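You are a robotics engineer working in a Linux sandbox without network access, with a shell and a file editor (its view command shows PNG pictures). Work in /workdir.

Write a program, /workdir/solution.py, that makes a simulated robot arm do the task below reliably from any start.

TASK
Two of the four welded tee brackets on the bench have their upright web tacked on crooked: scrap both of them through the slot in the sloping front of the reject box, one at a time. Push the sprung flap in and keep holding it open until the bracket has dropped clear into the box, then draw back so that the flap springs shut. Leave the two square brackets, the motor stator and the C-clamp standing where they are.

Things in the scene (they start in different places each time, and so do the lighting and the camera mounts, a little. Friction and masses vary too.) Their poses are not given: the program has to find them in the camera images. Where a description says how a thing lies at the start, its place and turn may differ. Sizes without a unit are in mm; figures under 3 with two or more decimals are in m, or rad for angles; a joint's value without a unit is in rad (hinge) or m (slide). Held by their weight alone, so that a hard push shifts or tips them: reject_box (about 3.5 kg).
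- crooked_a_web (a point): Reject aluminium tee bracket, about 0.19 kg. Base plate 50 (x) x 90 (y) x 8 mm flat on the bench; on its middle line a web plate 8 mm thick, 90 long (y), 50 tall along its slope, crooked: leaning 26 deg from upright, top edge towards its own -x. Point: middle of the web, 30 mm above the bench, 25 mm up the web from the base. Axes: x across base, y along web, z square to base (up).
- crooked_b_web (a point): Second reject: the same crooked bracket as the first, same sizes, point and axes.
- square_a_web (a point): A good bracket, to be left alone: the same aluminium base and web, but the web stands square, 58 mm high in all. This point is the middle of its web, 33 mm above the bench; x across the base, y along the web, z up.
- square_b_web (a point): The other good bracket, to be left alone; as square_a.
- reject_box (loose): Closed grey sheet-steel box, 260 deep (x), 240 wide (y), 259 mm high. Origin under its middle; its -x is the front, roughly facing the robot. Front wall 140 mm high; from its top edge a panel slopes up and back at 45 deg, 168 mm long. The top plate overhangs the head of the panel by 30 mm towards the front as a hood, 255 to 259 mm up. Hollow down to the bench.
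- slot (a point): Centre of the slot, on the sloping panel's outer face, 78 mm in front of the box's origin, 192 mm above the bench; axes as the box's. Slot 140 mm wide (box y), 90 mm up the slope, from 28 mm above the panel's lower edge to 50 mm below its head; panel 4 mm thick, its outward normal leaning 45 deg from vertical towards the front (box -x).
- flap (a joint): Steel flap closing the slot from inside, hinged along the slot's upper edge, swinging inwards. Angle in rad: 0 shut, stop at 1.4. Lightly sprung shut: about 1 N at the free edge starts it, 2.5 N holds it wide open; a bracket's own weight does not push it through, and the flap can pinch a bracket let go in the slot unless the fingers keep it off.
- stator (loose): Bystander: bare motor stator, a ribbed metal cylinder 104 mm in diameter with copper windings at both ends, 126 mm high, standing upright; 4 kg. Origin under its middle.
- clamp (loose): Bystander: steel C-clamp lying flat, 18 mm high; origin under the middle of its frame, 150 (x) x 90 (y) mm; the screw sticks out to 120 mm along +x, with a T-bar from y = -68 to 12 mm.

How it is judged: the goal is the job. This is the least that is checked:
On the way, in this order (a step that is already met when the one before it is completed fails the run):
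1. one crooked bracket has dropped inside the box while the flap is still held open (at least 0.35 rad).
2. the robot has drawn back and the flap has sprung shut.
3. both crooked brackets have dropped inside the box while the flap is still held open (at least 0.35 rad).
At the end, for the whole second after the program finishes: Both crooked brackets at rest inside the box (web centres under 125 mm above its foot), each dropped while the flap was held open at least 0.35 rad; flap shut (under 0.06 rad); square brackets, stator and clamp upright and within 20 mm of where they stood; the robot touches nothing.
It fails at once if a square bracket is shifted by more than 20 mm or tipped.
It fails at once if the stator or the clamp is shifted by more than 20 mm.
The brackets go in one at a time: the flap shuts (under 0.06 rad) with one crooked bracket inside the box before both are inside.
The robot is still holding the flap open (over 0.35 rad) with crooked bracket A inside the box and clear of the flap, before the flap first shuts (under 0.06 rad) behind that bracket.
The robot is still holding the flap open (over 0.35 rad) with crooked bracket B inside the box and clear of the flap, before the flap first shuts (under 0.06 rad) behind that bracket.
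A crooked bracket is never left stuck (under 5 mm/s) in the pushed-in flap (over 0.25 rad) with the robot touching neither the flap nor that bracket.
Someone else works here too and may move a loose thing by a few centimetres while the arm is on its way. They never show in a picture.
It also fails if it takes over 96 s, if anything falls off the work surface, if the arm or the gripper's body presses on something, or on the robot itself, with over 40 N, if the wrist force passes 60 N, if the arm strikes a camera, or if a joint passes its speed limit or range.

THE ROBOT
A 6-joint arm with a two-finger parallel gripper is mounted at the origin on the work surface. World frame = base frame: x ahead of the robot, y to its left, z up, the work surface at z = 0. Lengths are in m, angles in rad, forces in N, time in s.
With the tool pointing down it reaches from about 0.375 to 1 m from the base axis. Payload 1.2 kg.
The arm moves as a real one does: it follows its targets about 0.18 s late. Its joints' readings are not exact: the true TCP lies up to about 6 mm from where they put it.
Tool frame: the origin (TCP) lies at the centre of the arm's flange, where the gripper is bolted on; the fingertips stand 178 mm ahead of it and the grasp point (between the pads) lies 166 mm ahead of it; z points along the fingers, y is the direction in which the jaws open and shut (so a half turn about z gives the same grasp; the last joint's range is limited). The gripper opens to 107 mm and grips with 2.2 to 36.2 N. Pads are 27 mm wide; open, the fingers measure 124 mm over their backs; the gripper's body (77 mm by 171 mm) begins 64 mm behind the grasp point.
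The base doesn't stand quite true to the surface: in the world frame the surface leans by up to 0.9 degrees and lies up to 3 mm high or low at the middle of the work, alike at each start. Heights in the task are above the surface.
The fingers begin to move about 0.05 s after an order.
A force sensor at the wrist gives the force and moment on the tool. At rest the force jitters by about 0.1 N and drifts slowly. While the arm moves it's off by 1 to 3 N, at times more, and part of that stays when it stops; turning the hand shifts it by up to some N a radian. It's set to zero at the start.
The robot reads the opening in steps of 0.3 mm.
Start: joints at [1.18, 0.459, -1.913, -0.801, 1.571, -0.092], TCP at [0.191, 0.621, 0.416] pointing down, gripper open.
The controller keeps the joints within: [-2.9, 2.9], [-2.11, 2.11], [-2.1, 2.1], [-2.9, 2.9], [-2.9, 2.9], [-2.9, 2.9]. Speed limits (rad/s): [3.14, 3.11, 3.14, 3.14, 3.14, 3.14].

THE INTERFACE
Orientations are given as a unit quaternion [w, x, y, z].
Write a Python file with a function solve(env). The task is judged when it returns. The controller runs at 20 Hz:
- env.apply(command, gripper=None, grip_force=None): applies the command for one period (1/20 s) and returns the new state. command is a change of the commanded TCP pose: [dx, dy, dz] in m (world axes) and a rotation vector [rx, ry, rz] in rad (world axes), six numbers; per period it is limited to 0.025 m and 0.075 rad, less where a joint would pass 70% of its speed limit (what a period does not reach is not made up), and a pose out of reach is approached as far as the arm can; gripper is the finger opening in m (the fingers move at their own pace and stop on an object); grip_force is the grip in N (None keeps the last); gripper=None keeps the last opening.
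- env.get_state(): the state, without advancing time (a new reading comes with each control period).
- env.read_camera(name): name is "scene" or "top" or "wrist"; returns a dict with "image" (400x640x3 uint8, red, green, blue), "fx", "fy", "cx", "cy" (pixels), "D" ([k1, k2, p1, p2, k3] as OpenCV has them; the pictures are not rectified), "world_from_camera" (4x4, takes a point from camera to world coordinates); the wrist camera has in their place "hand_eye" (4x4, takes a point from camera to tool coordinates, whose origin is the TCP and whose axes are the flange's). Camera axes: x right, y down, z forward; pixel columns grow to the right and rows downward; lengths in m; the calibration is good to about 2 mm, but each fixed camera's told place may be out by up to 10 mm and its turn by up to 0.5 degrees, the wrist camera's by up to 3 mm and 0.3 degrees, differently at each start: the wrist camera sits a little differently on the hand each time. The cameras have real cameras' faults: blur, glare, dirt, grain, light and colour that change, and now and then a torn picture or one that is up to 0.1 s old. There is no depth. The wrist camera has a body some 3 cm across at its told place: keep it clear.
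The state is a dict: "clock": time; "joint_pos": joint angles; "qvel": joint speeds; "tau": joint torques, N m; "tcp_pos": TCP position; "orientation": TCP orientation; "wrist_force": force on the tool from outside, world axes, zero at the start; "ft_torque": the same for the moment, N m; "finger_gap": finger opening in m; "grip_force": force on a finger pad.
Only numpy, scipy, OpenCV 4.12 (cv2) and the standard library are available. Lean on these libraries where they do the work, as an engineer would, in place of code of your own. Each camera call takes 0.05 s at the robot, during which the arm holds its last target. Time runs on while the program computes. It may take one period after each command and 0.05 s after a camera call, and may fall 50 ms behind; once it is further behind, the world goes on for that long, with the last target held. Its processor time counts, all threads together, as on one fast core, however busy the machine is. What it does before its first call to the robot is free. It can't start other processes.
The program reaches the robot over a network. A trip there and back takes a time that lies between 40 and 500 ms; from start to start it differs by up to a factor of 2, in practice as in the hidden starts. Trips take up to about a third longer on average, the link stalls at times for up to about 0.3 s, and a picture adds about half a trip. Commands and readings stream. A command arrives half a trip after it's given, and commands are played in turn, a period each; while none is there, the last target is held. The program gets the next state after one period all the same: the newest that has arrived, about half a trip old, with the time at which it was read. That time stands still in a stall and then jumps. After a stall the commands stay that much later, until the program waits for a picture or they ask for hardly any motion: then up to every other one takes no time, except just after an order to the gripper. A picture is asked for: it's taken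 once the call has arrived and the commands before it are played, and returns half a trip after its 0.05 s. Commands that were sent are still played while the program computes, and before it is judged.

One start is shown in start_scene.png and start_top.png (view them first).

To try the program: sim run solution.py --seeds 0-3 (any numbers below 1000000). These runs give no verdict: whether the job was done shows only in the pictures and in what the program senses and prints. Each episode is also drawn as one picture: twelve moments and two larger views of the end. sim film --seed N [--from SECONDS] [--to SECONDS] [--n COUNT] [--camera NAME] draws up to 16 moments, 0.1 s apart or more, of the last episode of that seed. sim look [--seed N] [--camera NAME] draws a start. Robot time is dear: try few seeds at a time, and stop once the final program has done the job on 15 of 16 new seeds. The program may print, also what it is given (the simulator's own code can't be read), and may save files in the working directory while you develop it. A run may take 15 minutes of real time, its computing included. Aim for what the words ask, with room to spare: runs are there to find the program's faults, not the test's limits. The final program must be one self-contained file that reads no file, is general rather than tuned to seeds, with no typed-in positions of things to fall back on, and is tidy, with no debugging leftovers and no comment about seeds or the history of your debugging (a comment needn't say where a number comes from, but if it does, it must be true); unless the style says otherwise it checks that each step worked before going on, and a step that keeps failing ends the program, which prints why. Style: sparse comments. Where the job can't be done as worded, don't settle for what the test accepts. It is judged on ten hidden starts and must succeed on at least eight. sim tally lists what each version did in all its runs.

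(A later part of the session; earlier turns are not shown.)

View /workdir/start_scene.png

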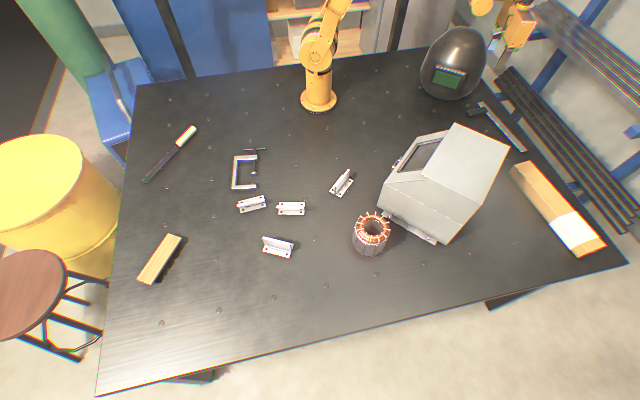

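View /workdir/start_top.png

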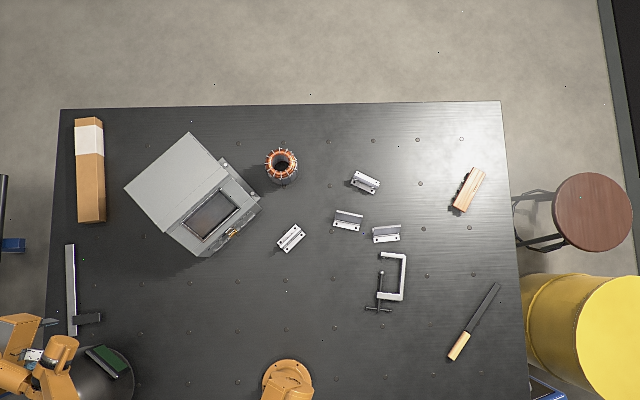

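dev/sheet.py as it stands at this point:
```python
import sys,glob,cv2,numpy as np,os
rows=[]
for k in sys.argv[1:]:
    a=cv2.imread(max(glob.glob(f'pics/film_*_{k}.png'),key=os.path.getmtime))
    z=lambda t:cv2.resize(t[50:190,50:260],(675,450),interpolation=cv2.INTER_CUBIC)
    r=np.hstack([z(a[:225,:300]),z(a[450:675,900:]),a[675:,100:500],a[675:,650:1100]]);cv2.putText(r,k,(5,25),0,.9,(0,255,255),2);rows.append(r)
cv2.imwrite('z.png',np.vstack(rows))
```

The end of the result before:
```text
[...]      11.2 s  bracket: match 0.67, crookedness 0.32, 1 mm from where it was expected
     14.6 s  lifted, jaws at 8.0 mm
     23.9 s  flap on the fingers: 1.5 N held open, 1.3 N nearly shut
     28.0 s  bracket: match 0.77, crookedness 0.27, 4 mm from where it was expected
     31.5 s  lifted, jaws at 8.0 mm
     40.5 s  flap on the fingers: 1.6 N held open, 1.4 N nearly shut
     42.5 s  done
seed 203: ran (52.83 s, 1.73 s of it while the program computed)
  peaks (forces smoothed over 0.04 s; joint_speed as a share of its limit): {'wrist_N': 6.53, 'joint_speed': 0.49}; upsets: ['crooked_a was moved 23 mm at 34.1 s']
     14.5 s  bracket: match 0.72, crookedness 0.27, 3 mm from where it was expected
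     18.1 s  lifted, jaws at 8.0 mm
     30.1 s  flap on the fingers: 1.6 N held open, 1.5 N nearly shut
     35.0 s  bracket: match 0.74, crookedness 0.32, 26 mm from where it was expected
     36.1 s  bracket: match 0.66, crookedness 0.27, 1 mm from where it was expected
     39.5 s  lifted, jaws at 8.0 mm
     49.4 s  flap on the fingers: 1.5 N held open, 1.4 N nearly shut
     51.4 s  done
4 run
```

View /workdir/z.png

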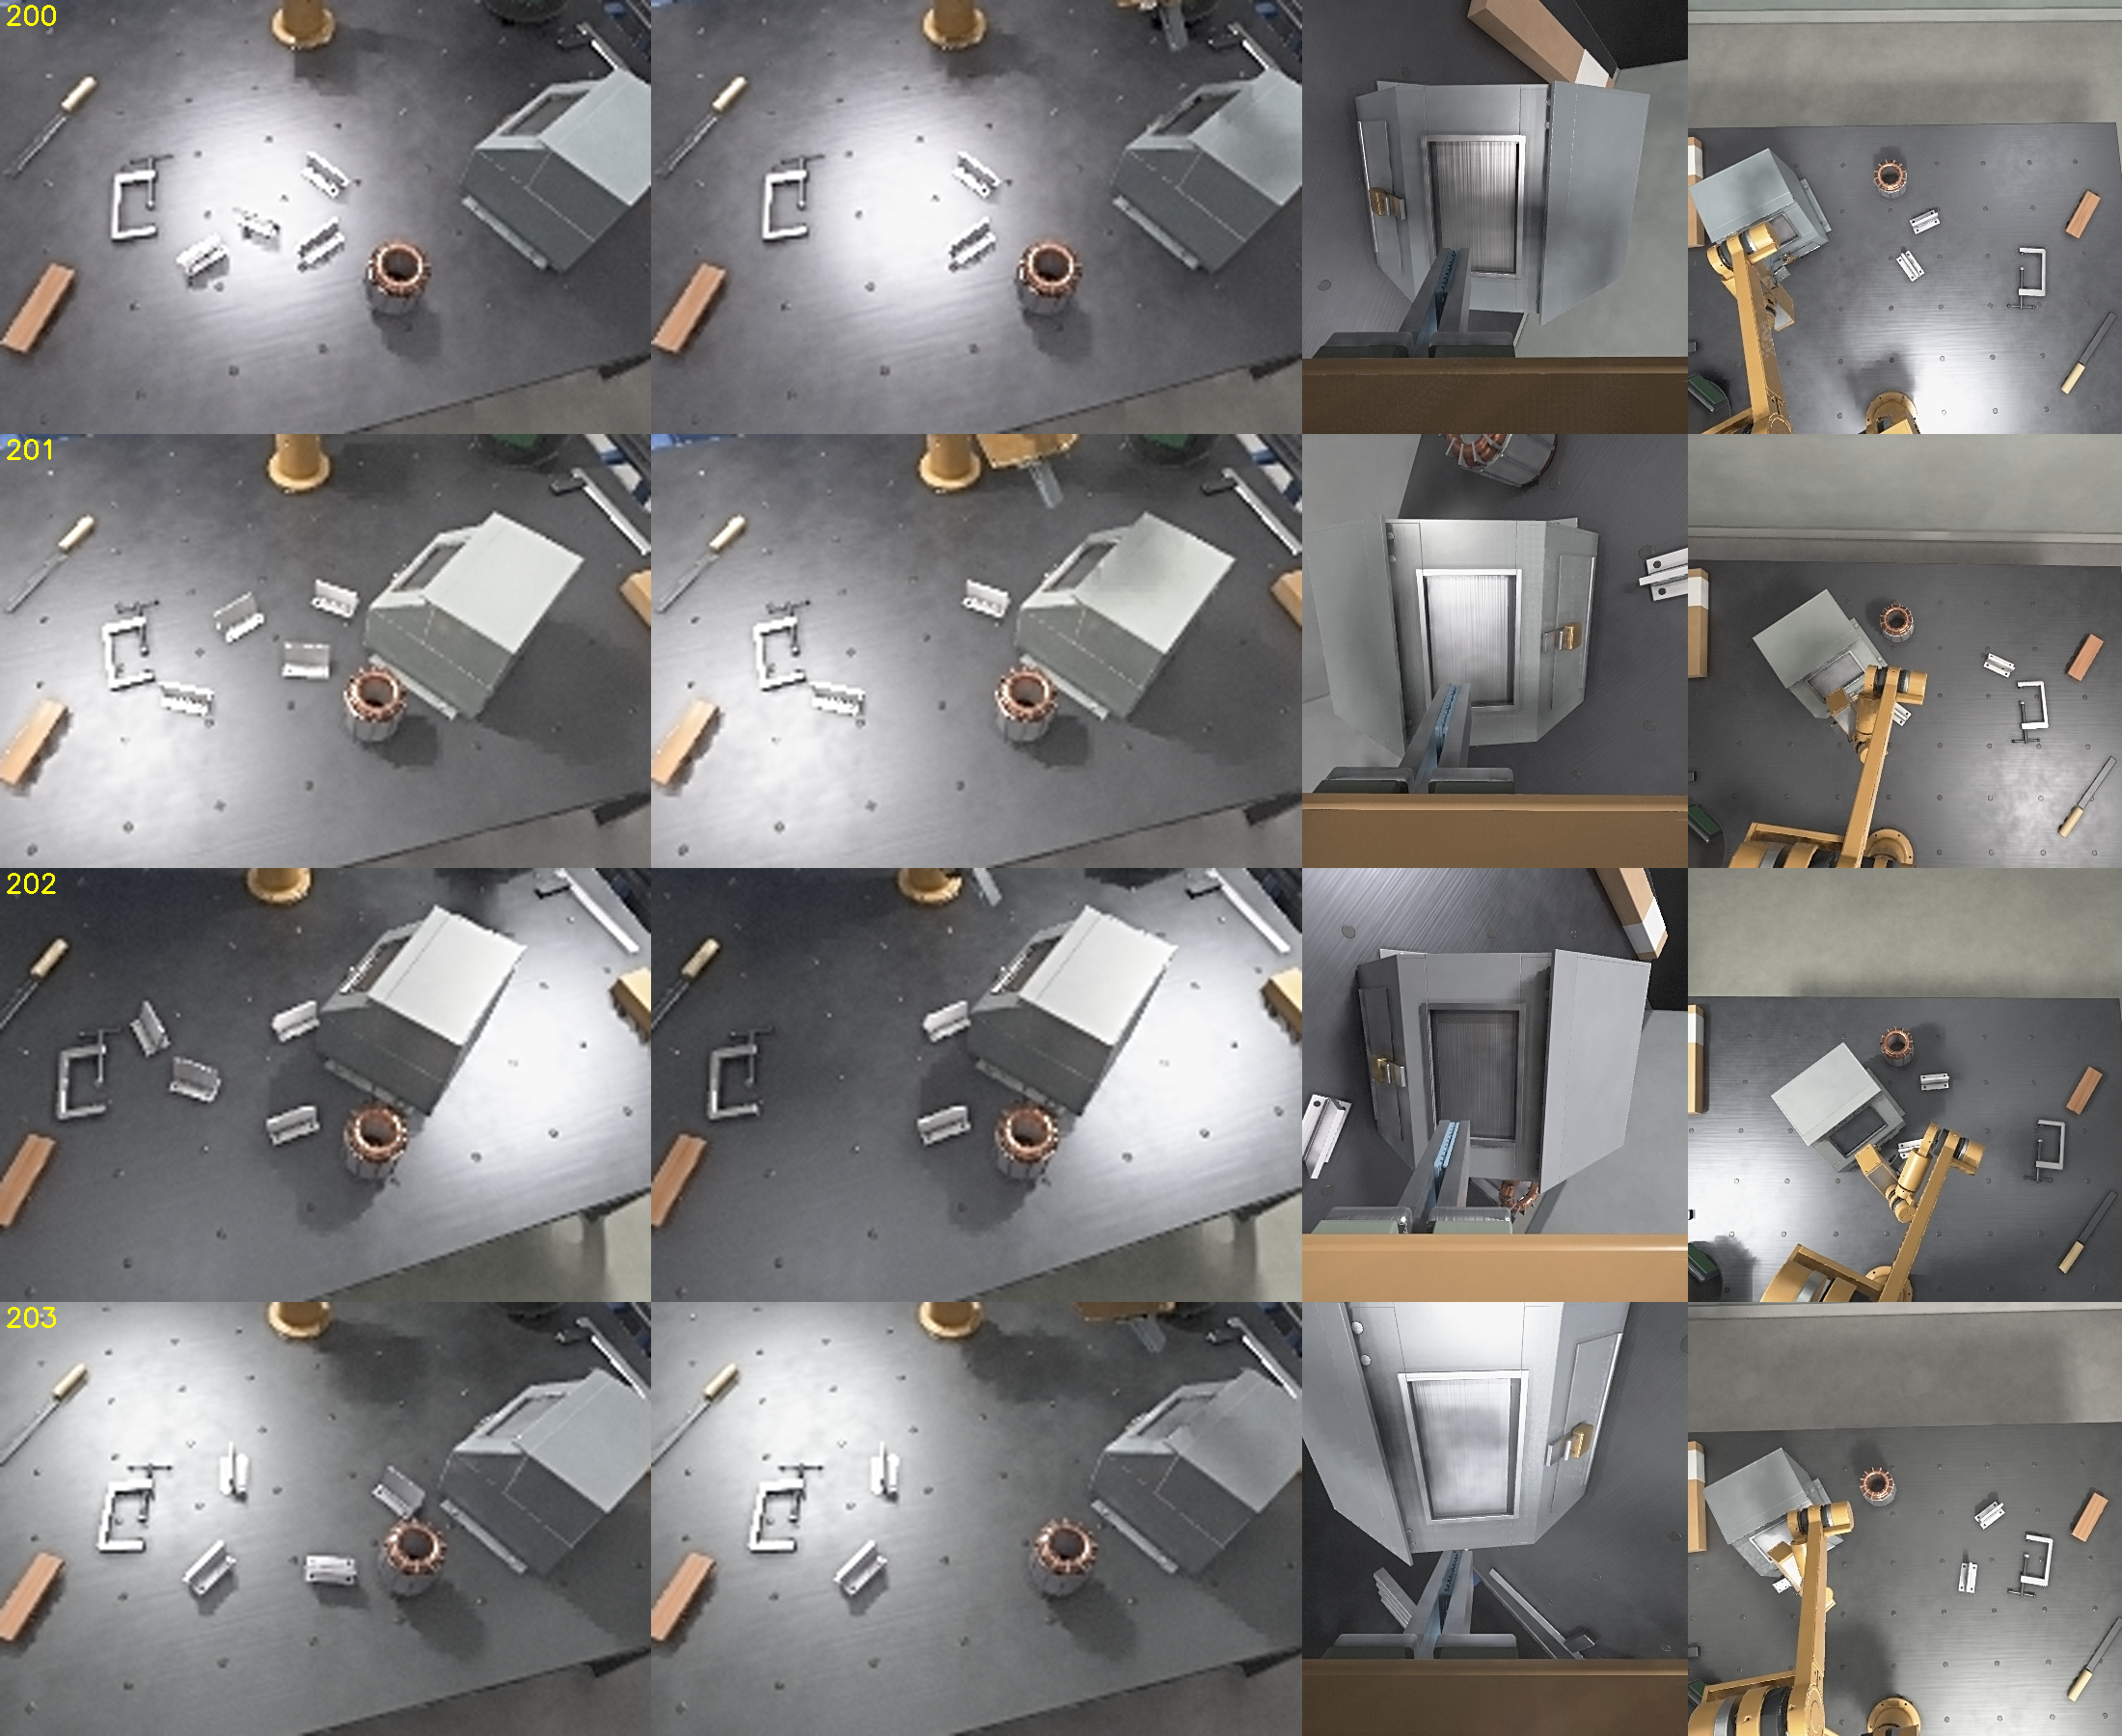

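```bash
cd /workdir; sim run solution.py --seeds 204-207 | tee log2.txt | grep -v "scrapped\|drawn\|box: \|printed\|of the brackets"; python3 dev/sheet.py 204 205 206 207
```

View /workdir/z.png

```text
seed 204: ran (42.74 s, 1.96 s of it while the program computed)
  peaks (forces smoothed over 0.04 s; joint_speed as a share of its limit): {'wrist_N': 7.62, 'joint_speed': 0.49}
     10.9 s  bracket: match 0.71, crookedness 0.39, 4 mm from where it was expected
     14.4 s  lifted, jaws at 8.0 mm
     22.9 s  flap on the fingers: 1.7 N held open, 1.4 N nearly shut
     27.0 s  bracket: match 0.72, crookedness 0.31, 2 mm from where it was expected
     30.4 s  lifted, jaws at 8.0 mm
     39.4 s  flap on the fingers: 1.7 N held open, 1.4 N nearly shut
     41.4 s  done
seed 205: ran (44.53 s, 1.65 s of it while the program computed)
  peaks (forces smoothed over 0.04 s; joint_speed as a share of its limit): {'wrist_N': 7.91, 'joint_speed': 0.47}; upsets: ['crooked_a was moved 21 mm at 8.9 s']
      9.7 s  bracket: match 0.75, crookedness 0.47, 20 mm from where it was expected
     10.7 s  bracket: match 0.75, crookedness 0.36, 0 mm from where it was expected
     14.1 s  lifted, jaws at 8.0 mm
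     23.4 s  flap on the fingers: 1.6 N held open, 1.3 N nearly shut
     27.5 s  bracket: match 0.79, crookedness 0.38, 2 mm from where it was expected
     30.9 s  lifted, jaws at 89.8 mm
     41.3 s  flap on the fingers: 1.3 N held open, 1.1 N nearly shut
     43.2 s  done
seed 206: ran (51.11 s, 1.68 s of it while the program computed)
  peaks (forces smoothed over 0.04 s; joint_speed as a share of its limit): {'wrist_N': 6.29, 'joint_speed': 0.51}; upsets: ['crooked_a was moved 22 mm at 9.9 s']
     10.7 s  bracket: match 0.69, crookedness 0.18, 22 mm from where it was expected
     12.0 s  bracket: match 0.65, crookedness 0.32, 1 mm from where it was expected
     15.4 s  lifted, jaws at 8.0 mm
     24.5 s  flap on the fingers: 1.5 N held open, 1.4 N nearly shut
     31.8 s  bracket: match 0.71, crookedness 0.28, 2 mm from where it was expected
     35.2 s  lifted, jaws at 89.8 mm
     47.9 s  flap on the fingers: 2.0 N held open, 2.2 N nearly shut
     49.8 s  done
seed 207: ran (50.83 s, 1.73 s of it while the program computed)
  peaks (forces smoothed over 0.04 s; joint_speed as a share of its limit): {'wrist_N': 7.55, 'joint_speed': 0.5}; upsets: ['crooked_a was moved 16 mm at 8.0 s']
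     11.5 s  bracket: match 0.73, crookedness 0.28, 7 mm from where it was expected
     12.5 s  bracket: match 0.72, crookedness 0.29, 0 mm from where it was expected
     15.9 s  lifted, jaws at 8.0 mm
     25.0 s  flap on the fingers: 1.6 N held open, 1.3 N nearly shut
     32.1 s  bracket: match 0.65, crookedness 0.14, 5 mm from where it was expected
     35.6 s  lifted, jaws at 8.0 mm
     47.5 s  flap on the fingers: 1.5 N held open, 1.3 N nearly shut
     49.5 s  done
4 run
```

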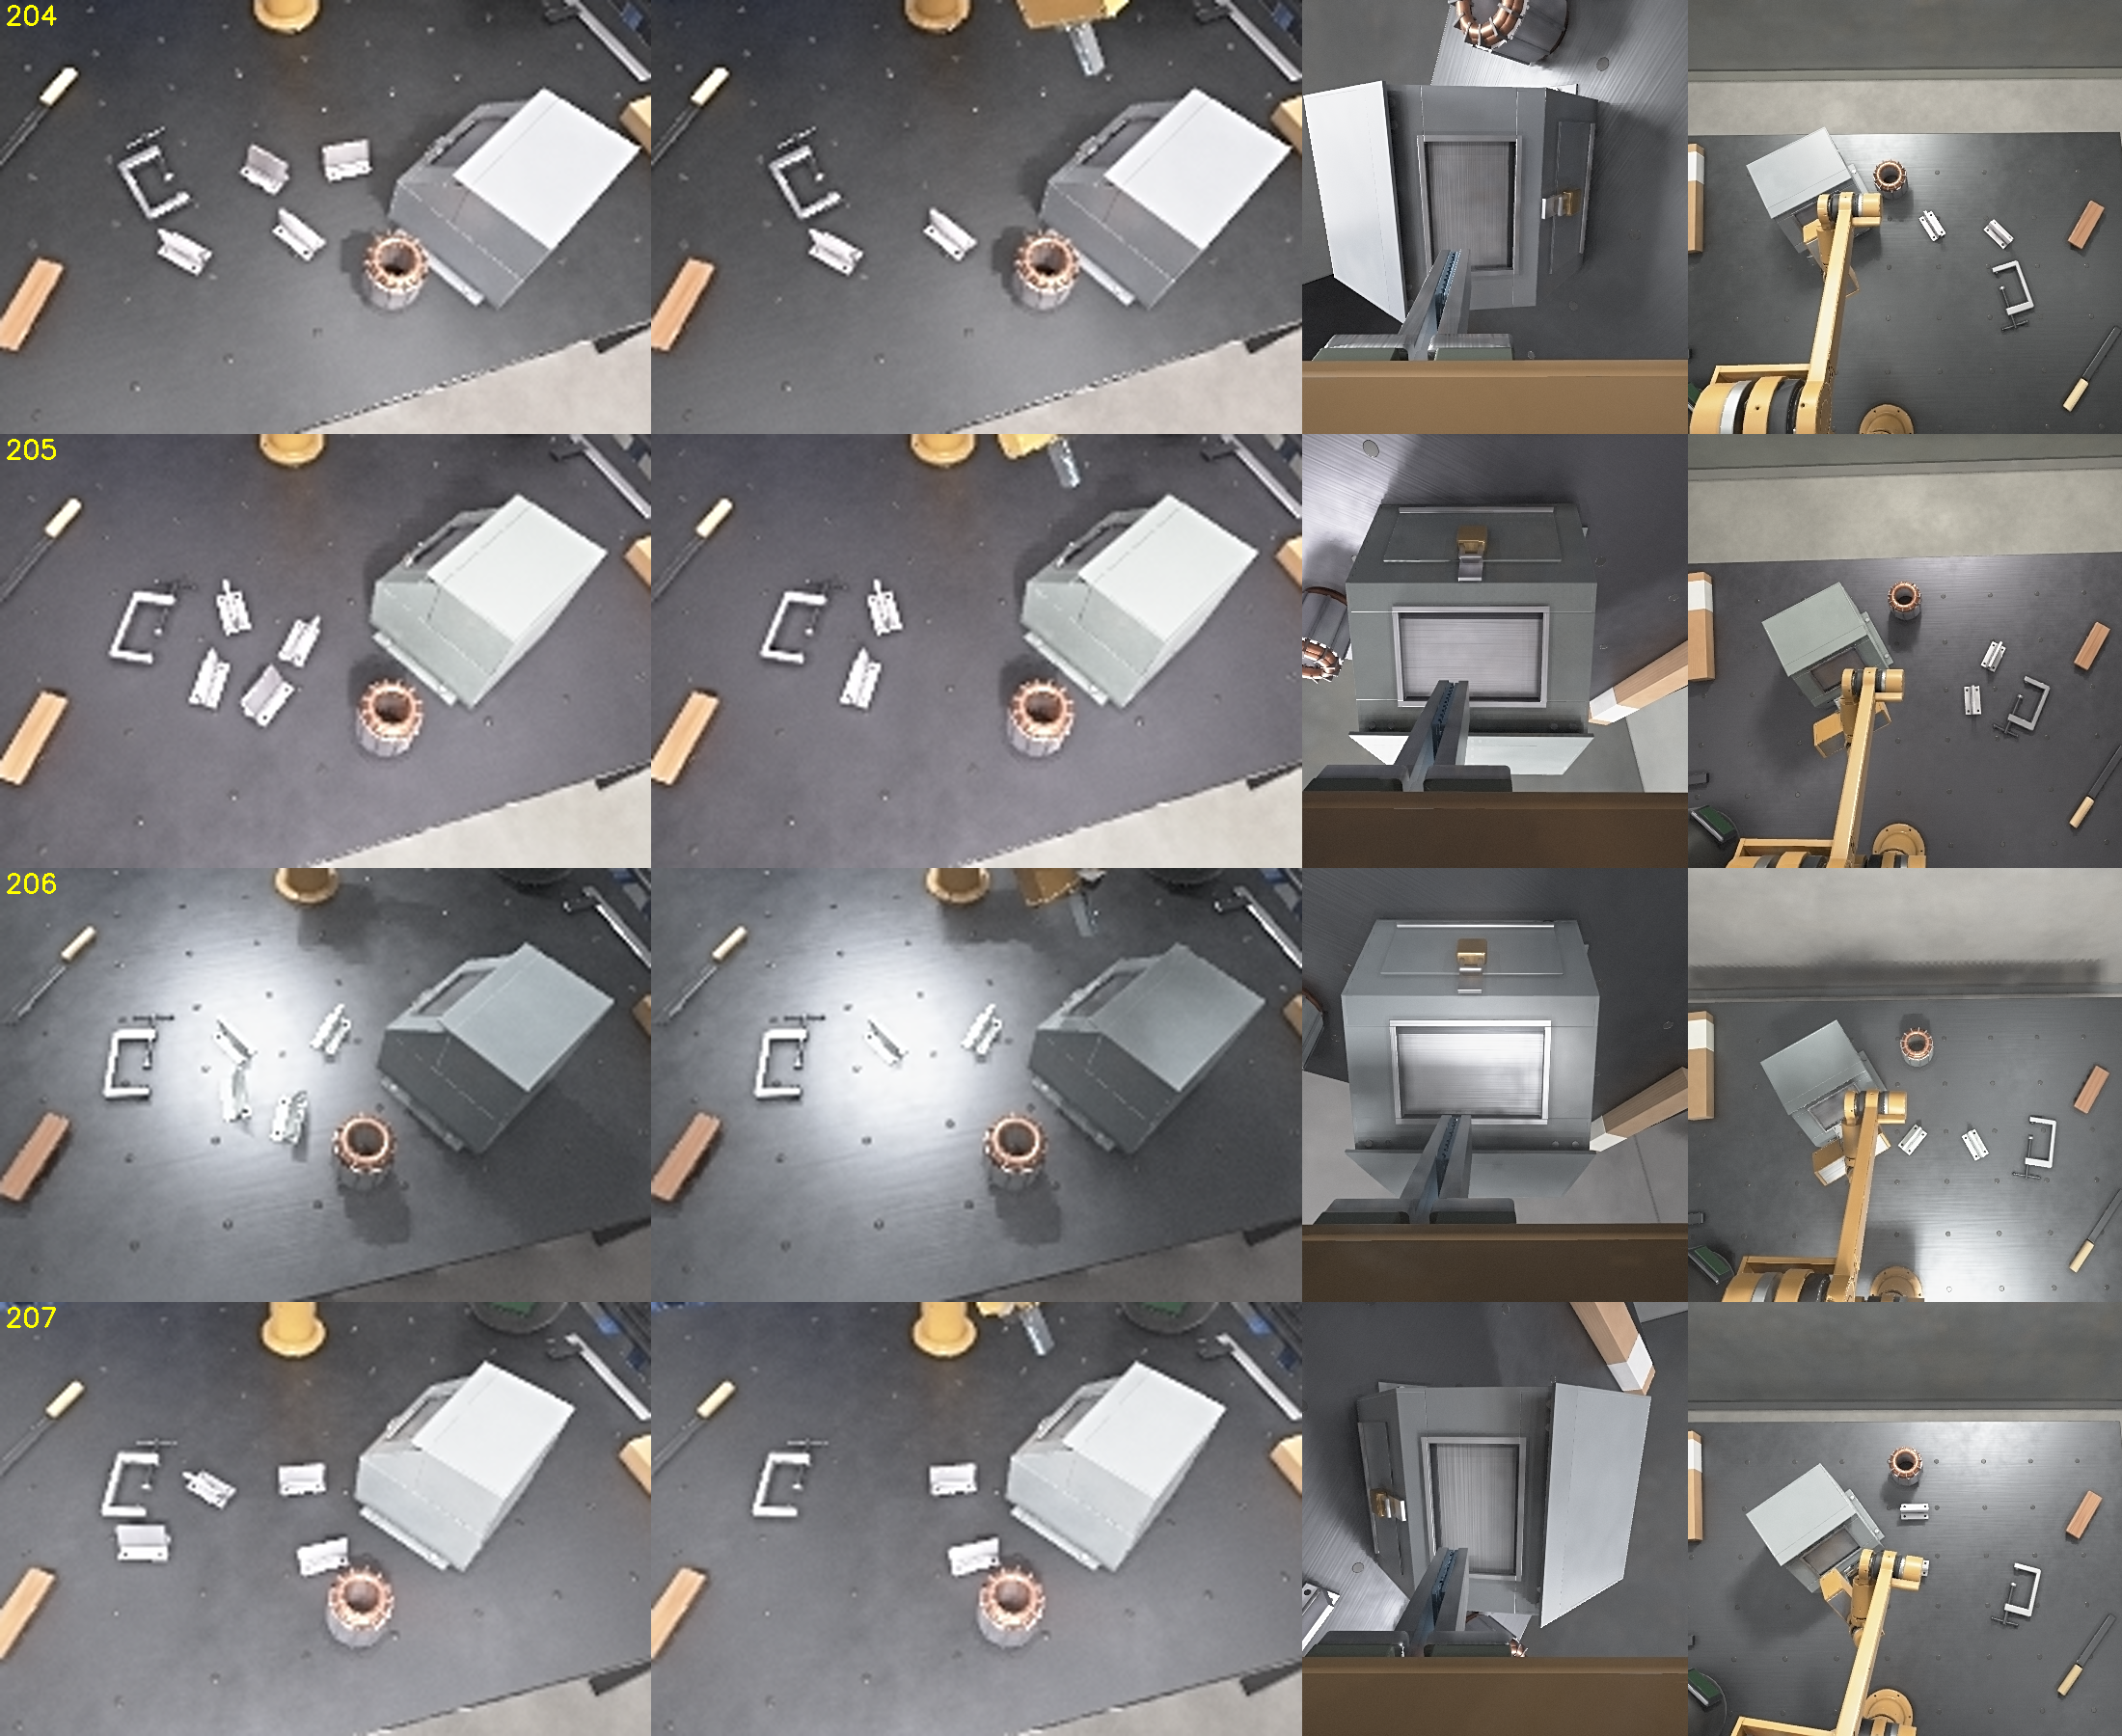

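```bash
cd /workdir; sim run solution.py --seeds 208-211 | tee log3.txt | grep -v "scrapped\|drawn\|box: \|printed\|of the brackets"; python3 dev/sheet.py 208 209 210 211
```

View /workdir/z.png

```text
seed 208: ran (50.49 s, 1.72 s of it while the program computed)
  peaks (forces smoothed over 0.04 s; joint_speed as a share of its limit): {'wrist_N': 7.64, 'joint_speed': 0.49}
     11.6 s  bracket: match 0.69, crookedness 0.23, 4 mm from where it was expected
     15.0 s  lifted, jaws at 8.0 mm
     24.8 s  flap on the fingers: 1.7 N held open, 1.4 N nearly shut
     31.8 s  bracket: match 0.62, crookedness 0.21, 5 mm from where it was expected
     35.3 s  lifted, jaws at 8.0 mm
     47.1 s  flap on the fingers: 1.7 N held open, 1.4 N nearly shut
     49.1 s  done
seed 209: ran (50.95 s, 1.76 s of it while the program computed)
  peaks (forces smoothed over 0.04 s; joint_speed as a share of its limit): {'wrist_N': 10.43, 'joint_speed': 0.51}
     10.5 s  bracket: match 0.82, crookedness 0.32, 4 mm from where it was expected
     14.0 s  lifted, jaws at 8.0 mm
     23.4 s  flap on the fingers: 1.7 N held open, 1.4 N nearly shut
     32.4 s  bracket: match 0.70, crookedness 0.21, 2 mm from where it was expected
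     35.8 s  lifted, jaws at 8.0 mm
     47.6 s  flap on the fingers: 1.6 N held open, 1.3 N nearly shut
     49.6 s  done
seed 210: ran (46.39 s, 2.0 s of it while the program computed)
  peaks (forces smoothed over 0.04 s; joint_speed as a share of its limit): {'wrist_N': 11.37, 'joint_speed': 0.48}; upsets: ['crooked_a was moved 23 mm at 12.3 s']
     13.0 s  bracket: match 0.77, crookedness 0.34, 23 mm from where it was expected
     14.2 s  bracket: match 0.79, crookedness 0.28, 1 mm from where it was expected
     17.7 s  lifted, jaws at 8.0 mm
     26.6 s  flap on the fingers: 1.6 N held open, 1.4 N nearly shut
     30.4 s  bracket: match 0.71, crookedness 0.34, 4 mm from where it was expected
     33.8 s  lifted, jaws at 89.8 mm
     43.1 s  flap on the fingers: 2.2 N held open, 2.4 N nearly shut
     45.0 s  done
seed 211: ran (46.68 s, 1.93 s of it while the program computed)
  peaks (forces smoothed over 0.04 s; joint_speed as a share of its limit): {'wrist_N': 7.01, 'joint_speed': 0.47}; upsets: ['crooked_a was moved 22 mm at 15.6 s']
     11.2 s  bracket: match 0.69, crookedness 0.21, 1 mm from where it was expected
     14.7 s  lifted, jaws at 8.0 mm
     24.2 s  flap on the fingers: 1.6 N held open, 1.4 N nearly shut
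     28.4 s  bracket: match 0.71, crookedness 0.35, 17 mm from where it was expected
     29.7 s  bracket: match 0.69, crookedness 0.30, 1 mm from where it was expected
     33.2 s  lifted, jaws at 8.0 mm
     43.3 s  flap on the fingers: 1.6 N held open, 1.4 N nearly shut
     45.3 s  done
4 run
```

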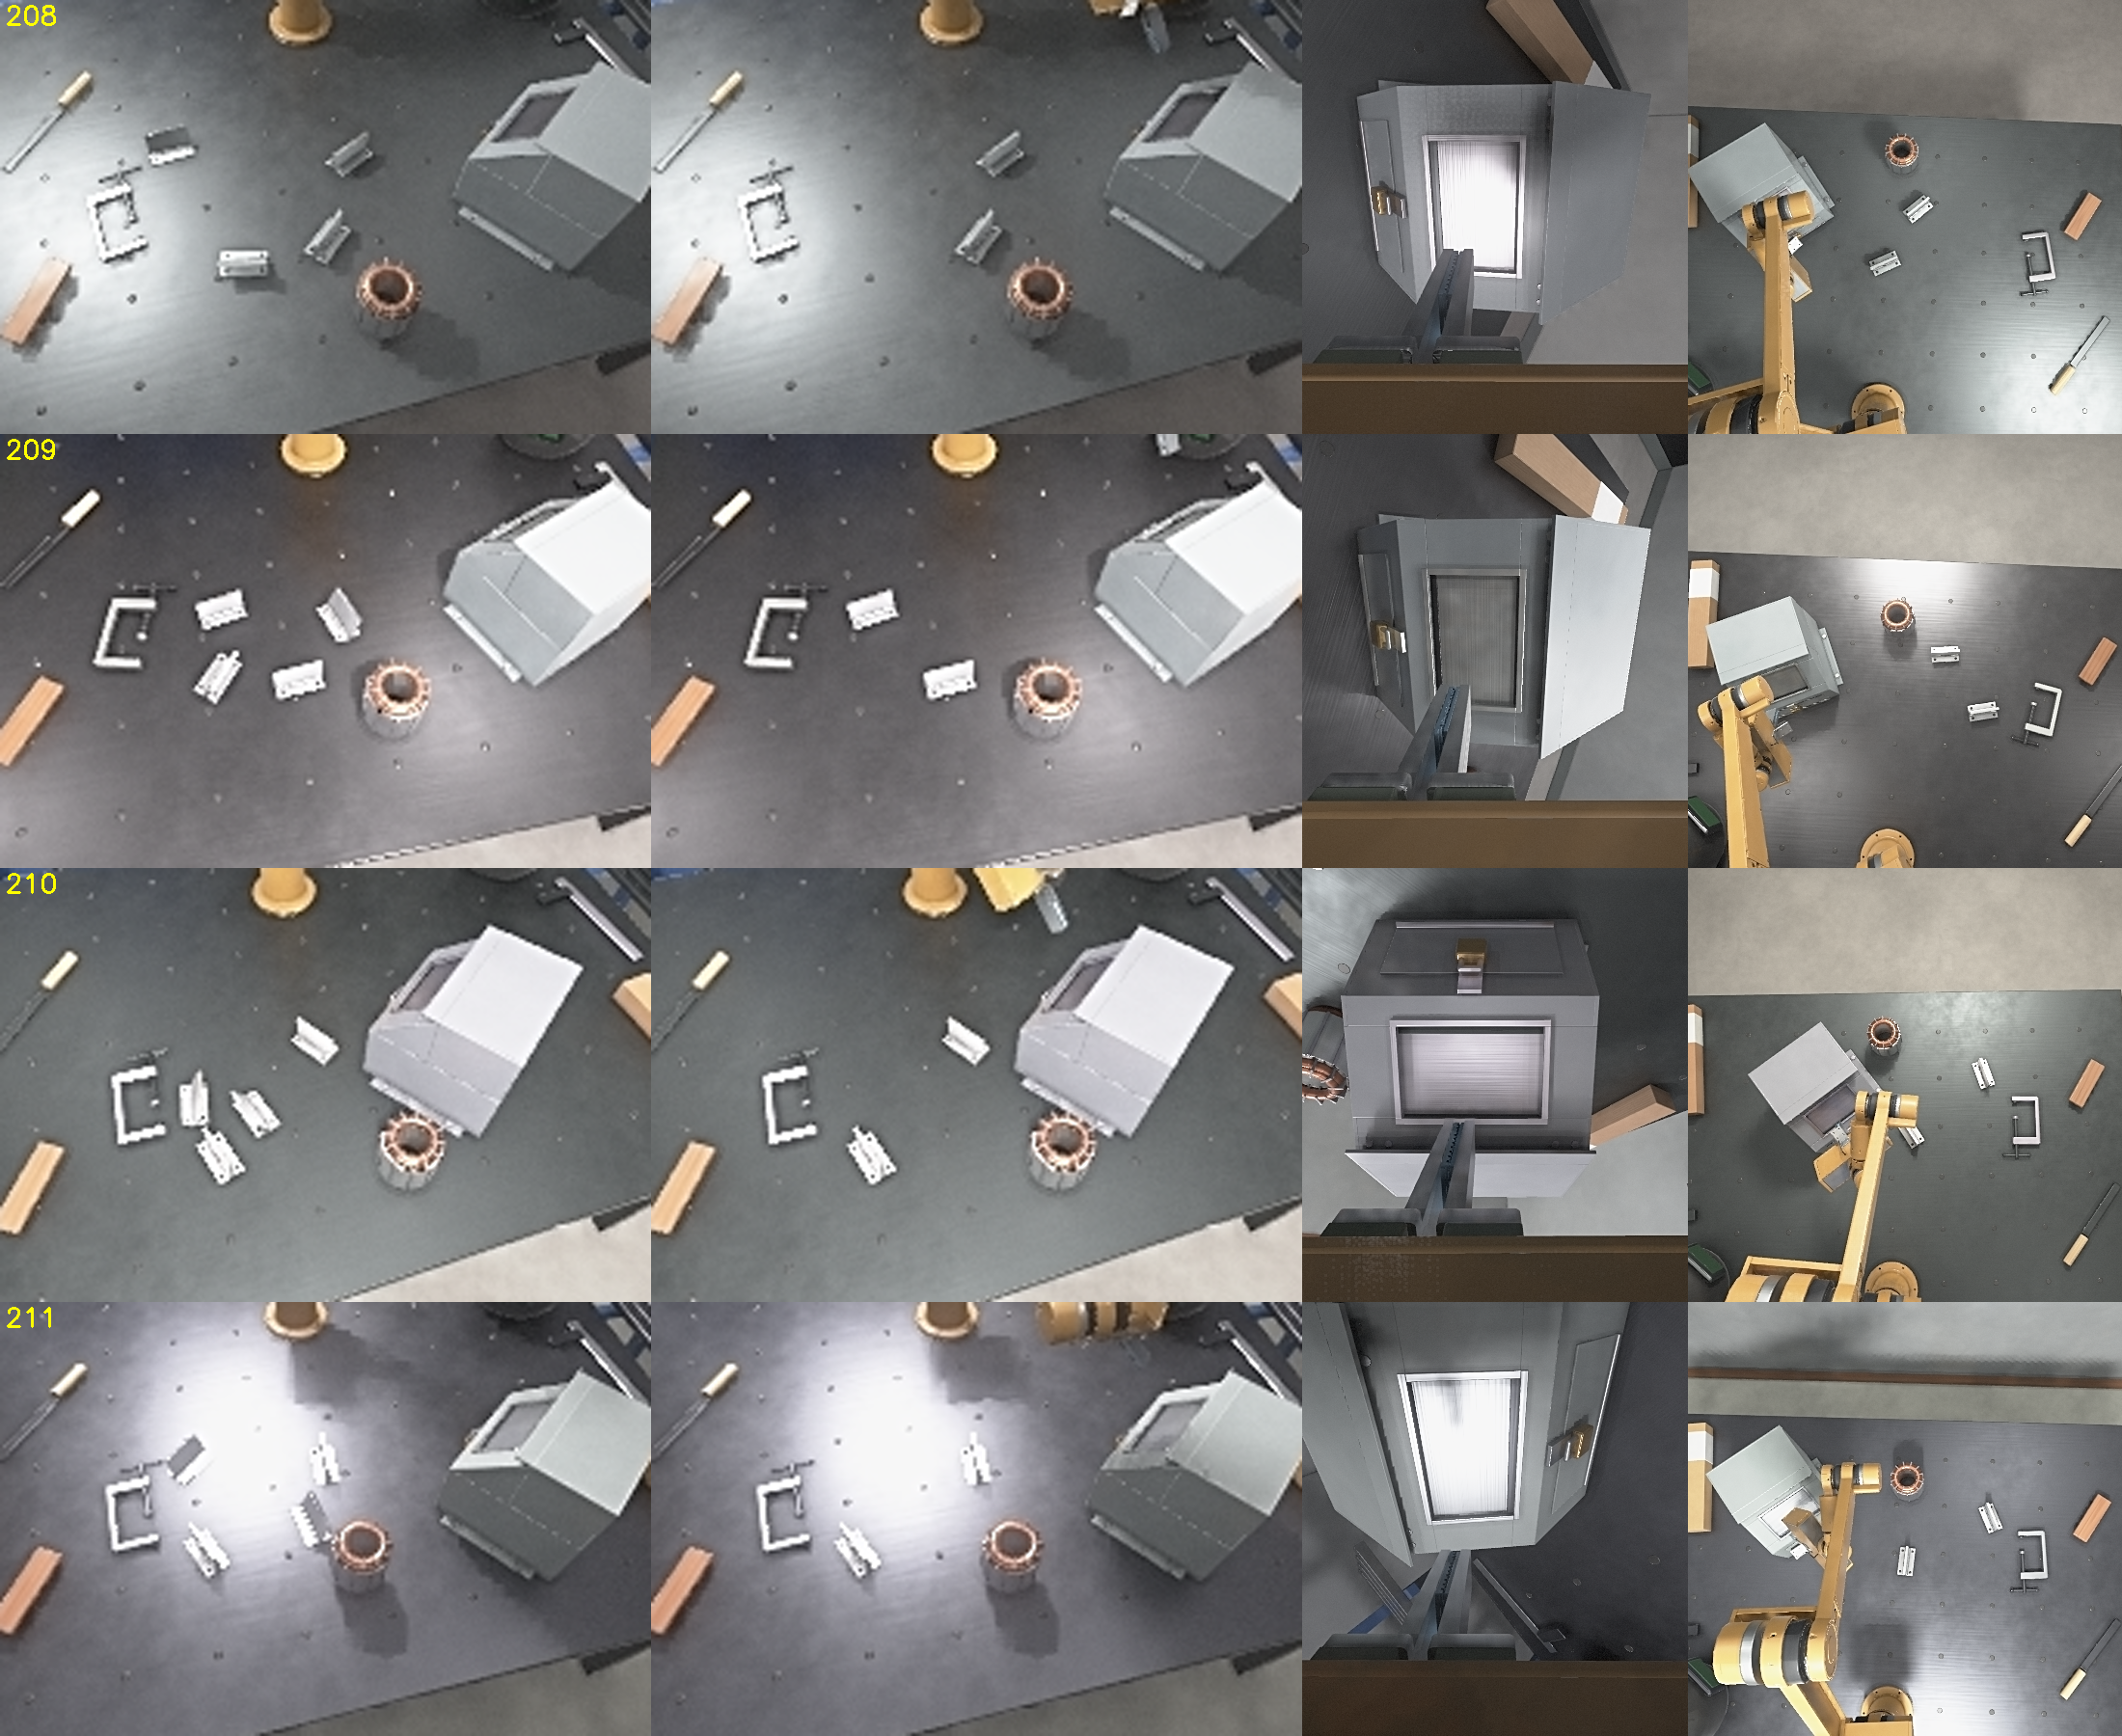

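```bash
cd /workdir; sim run solution.py --seeds 212-215 | tee log4.txt | grep -v "scrapped\|drawn\|box: \|printed\|of the brackets"; python3 dev/sheet.py 212 213 214 215; md5sum solution.py; grep -c "moved" log?.txt; grep -h "missed\|resistance\|still between\|stopped" log?.txt; sim tally solution.py | tail -30
```

View /workdir/z.png

```text
seed 212: ran (43.05 s, 2.02 s of it while the program computed)
  peaks (forces smoothed over 0.04 s; joint_speed as a share of its limit): {'wrist_N': 9.3, 'joint_speed': 0.49}
     10.0 s  bracket: match 0.75, crookedness 0.25, 4 mm from where it was expected
     13.4 s  lifted, jaws at 8.0 mm
     22.2 s  flap on the fingers: 1.5 N held open, 1.2 N nearly shut
     26.8 s  bracket: match 0.72, crookedness 0.22, 1 mm from where it was expected
     30.3 s  lifted, jaws at 8.0 mm
     39.7 s  flap on the fingers: 1.6 N held open, 1.3 N nearly shut
     41.7 s  done
seed 213: ran (47.82 s, 1.67 s of it while the program computed)
  peaks (forces smoothed over 0.04 s; joint_speed as a share of its limit): {'wrist_N': 8.13, 'joint_speed': 0.49}
     10.2 s  bracket: match 0.69, crookedness 0.30, 1 mm from where it was expected
     13.6 s  lifted, jaws at 8.0 mm
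     22.4 s  flap on the fingers: 1.7 N held open, 1.4 N nearly shut
     29.2 s  bracket: match 0.71, crookedness 0.32, 4 mm from where it was expected
     32.7 s  lifted, jaws at 8.0 mm
     44.5 s  flap on the fingers: 1.7 N held open, 1.4 N nearly shut
     46.5 s  done
seed 214: ran (44.57 s, 1.92 s of it while the program computed)
  peaks (forces smoothed over 0.04 s; joint_speed as a share of its limit): {'wrist_N': 7.3, 'joint_speed': 0.48}; upsets: ['crooked_a was moved 24 mm at 8.8 s']
     10.6 s  bracket: match 0.59, crookedness 0.25, 3 mm from where it was expected
     14.0 s  lifted, jaws at 8.0 mm
     22.8 s  flap on the fingers: 1.6 N held open, 1.4 N nearly shut
     27.8 s  bracket: match 0.58, crookedness 0.25, 22 mm from where it was expected
     28.8 s  bracket: match 0.52, crookedness 0.24, 1 mm from where it was expected
     32.3 s  lifted, jaws at 8.0 mm
     41.3 s  flap on the fingers: 1.6 N held open, 1.4 N nearly shut
     43.2 s  done
seed 215: ran (10.82 s, 1.4 s of it while the program computed)
  peaks (forces smoothed over 0.04 s; joint_speed as a share of its limit): {'wrist_N': 1.41, 'joint_speed': 0.48}
      9.4 s  stopped: no clear way to the next pose
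4 run
6efb03c55a3e6ae58d44843a89081ba3  solution.py
log1.txt:1
log2.txt:3
log3.txt:2
log4.txt:1
      9.4 s  stopped: no clear way to the next pose
version 1, dev/probe.py: 1 runs, on seeds 0; peak wrist force 1 N, highest fall 0 mm
version 2, dev/probe2.py: 5 runs, on seeds 1,3-4,6,9; peak wrist force 1 N, highest fall 0 mm
version 3, dev/run.py: 1 runs, on seeds 1; peak wrist force 7 N, highest fall 47 mm
version 4, dev/runB.py: 1 runs, on seeds 3; peak wrist force 5 N, highest fall 81 mm
version 5, dev/run.py: 6 runs, on seeds 4-9; peak wrist force 12 N, highest fall 103 mm
version 6, solution.py: 8 runs, on seeds 100-107; peak wrist force 15 N, highest fall 73 mm
version 7, solution.py as it stands: 17 runs, on seeds 105,200-215; peak wrist force 13 N, highest fall 73 mm
version 8, dev/runB.py: 1 runs, on seeds 2; peak wrist force 10 N, highest fall 55 mm
```

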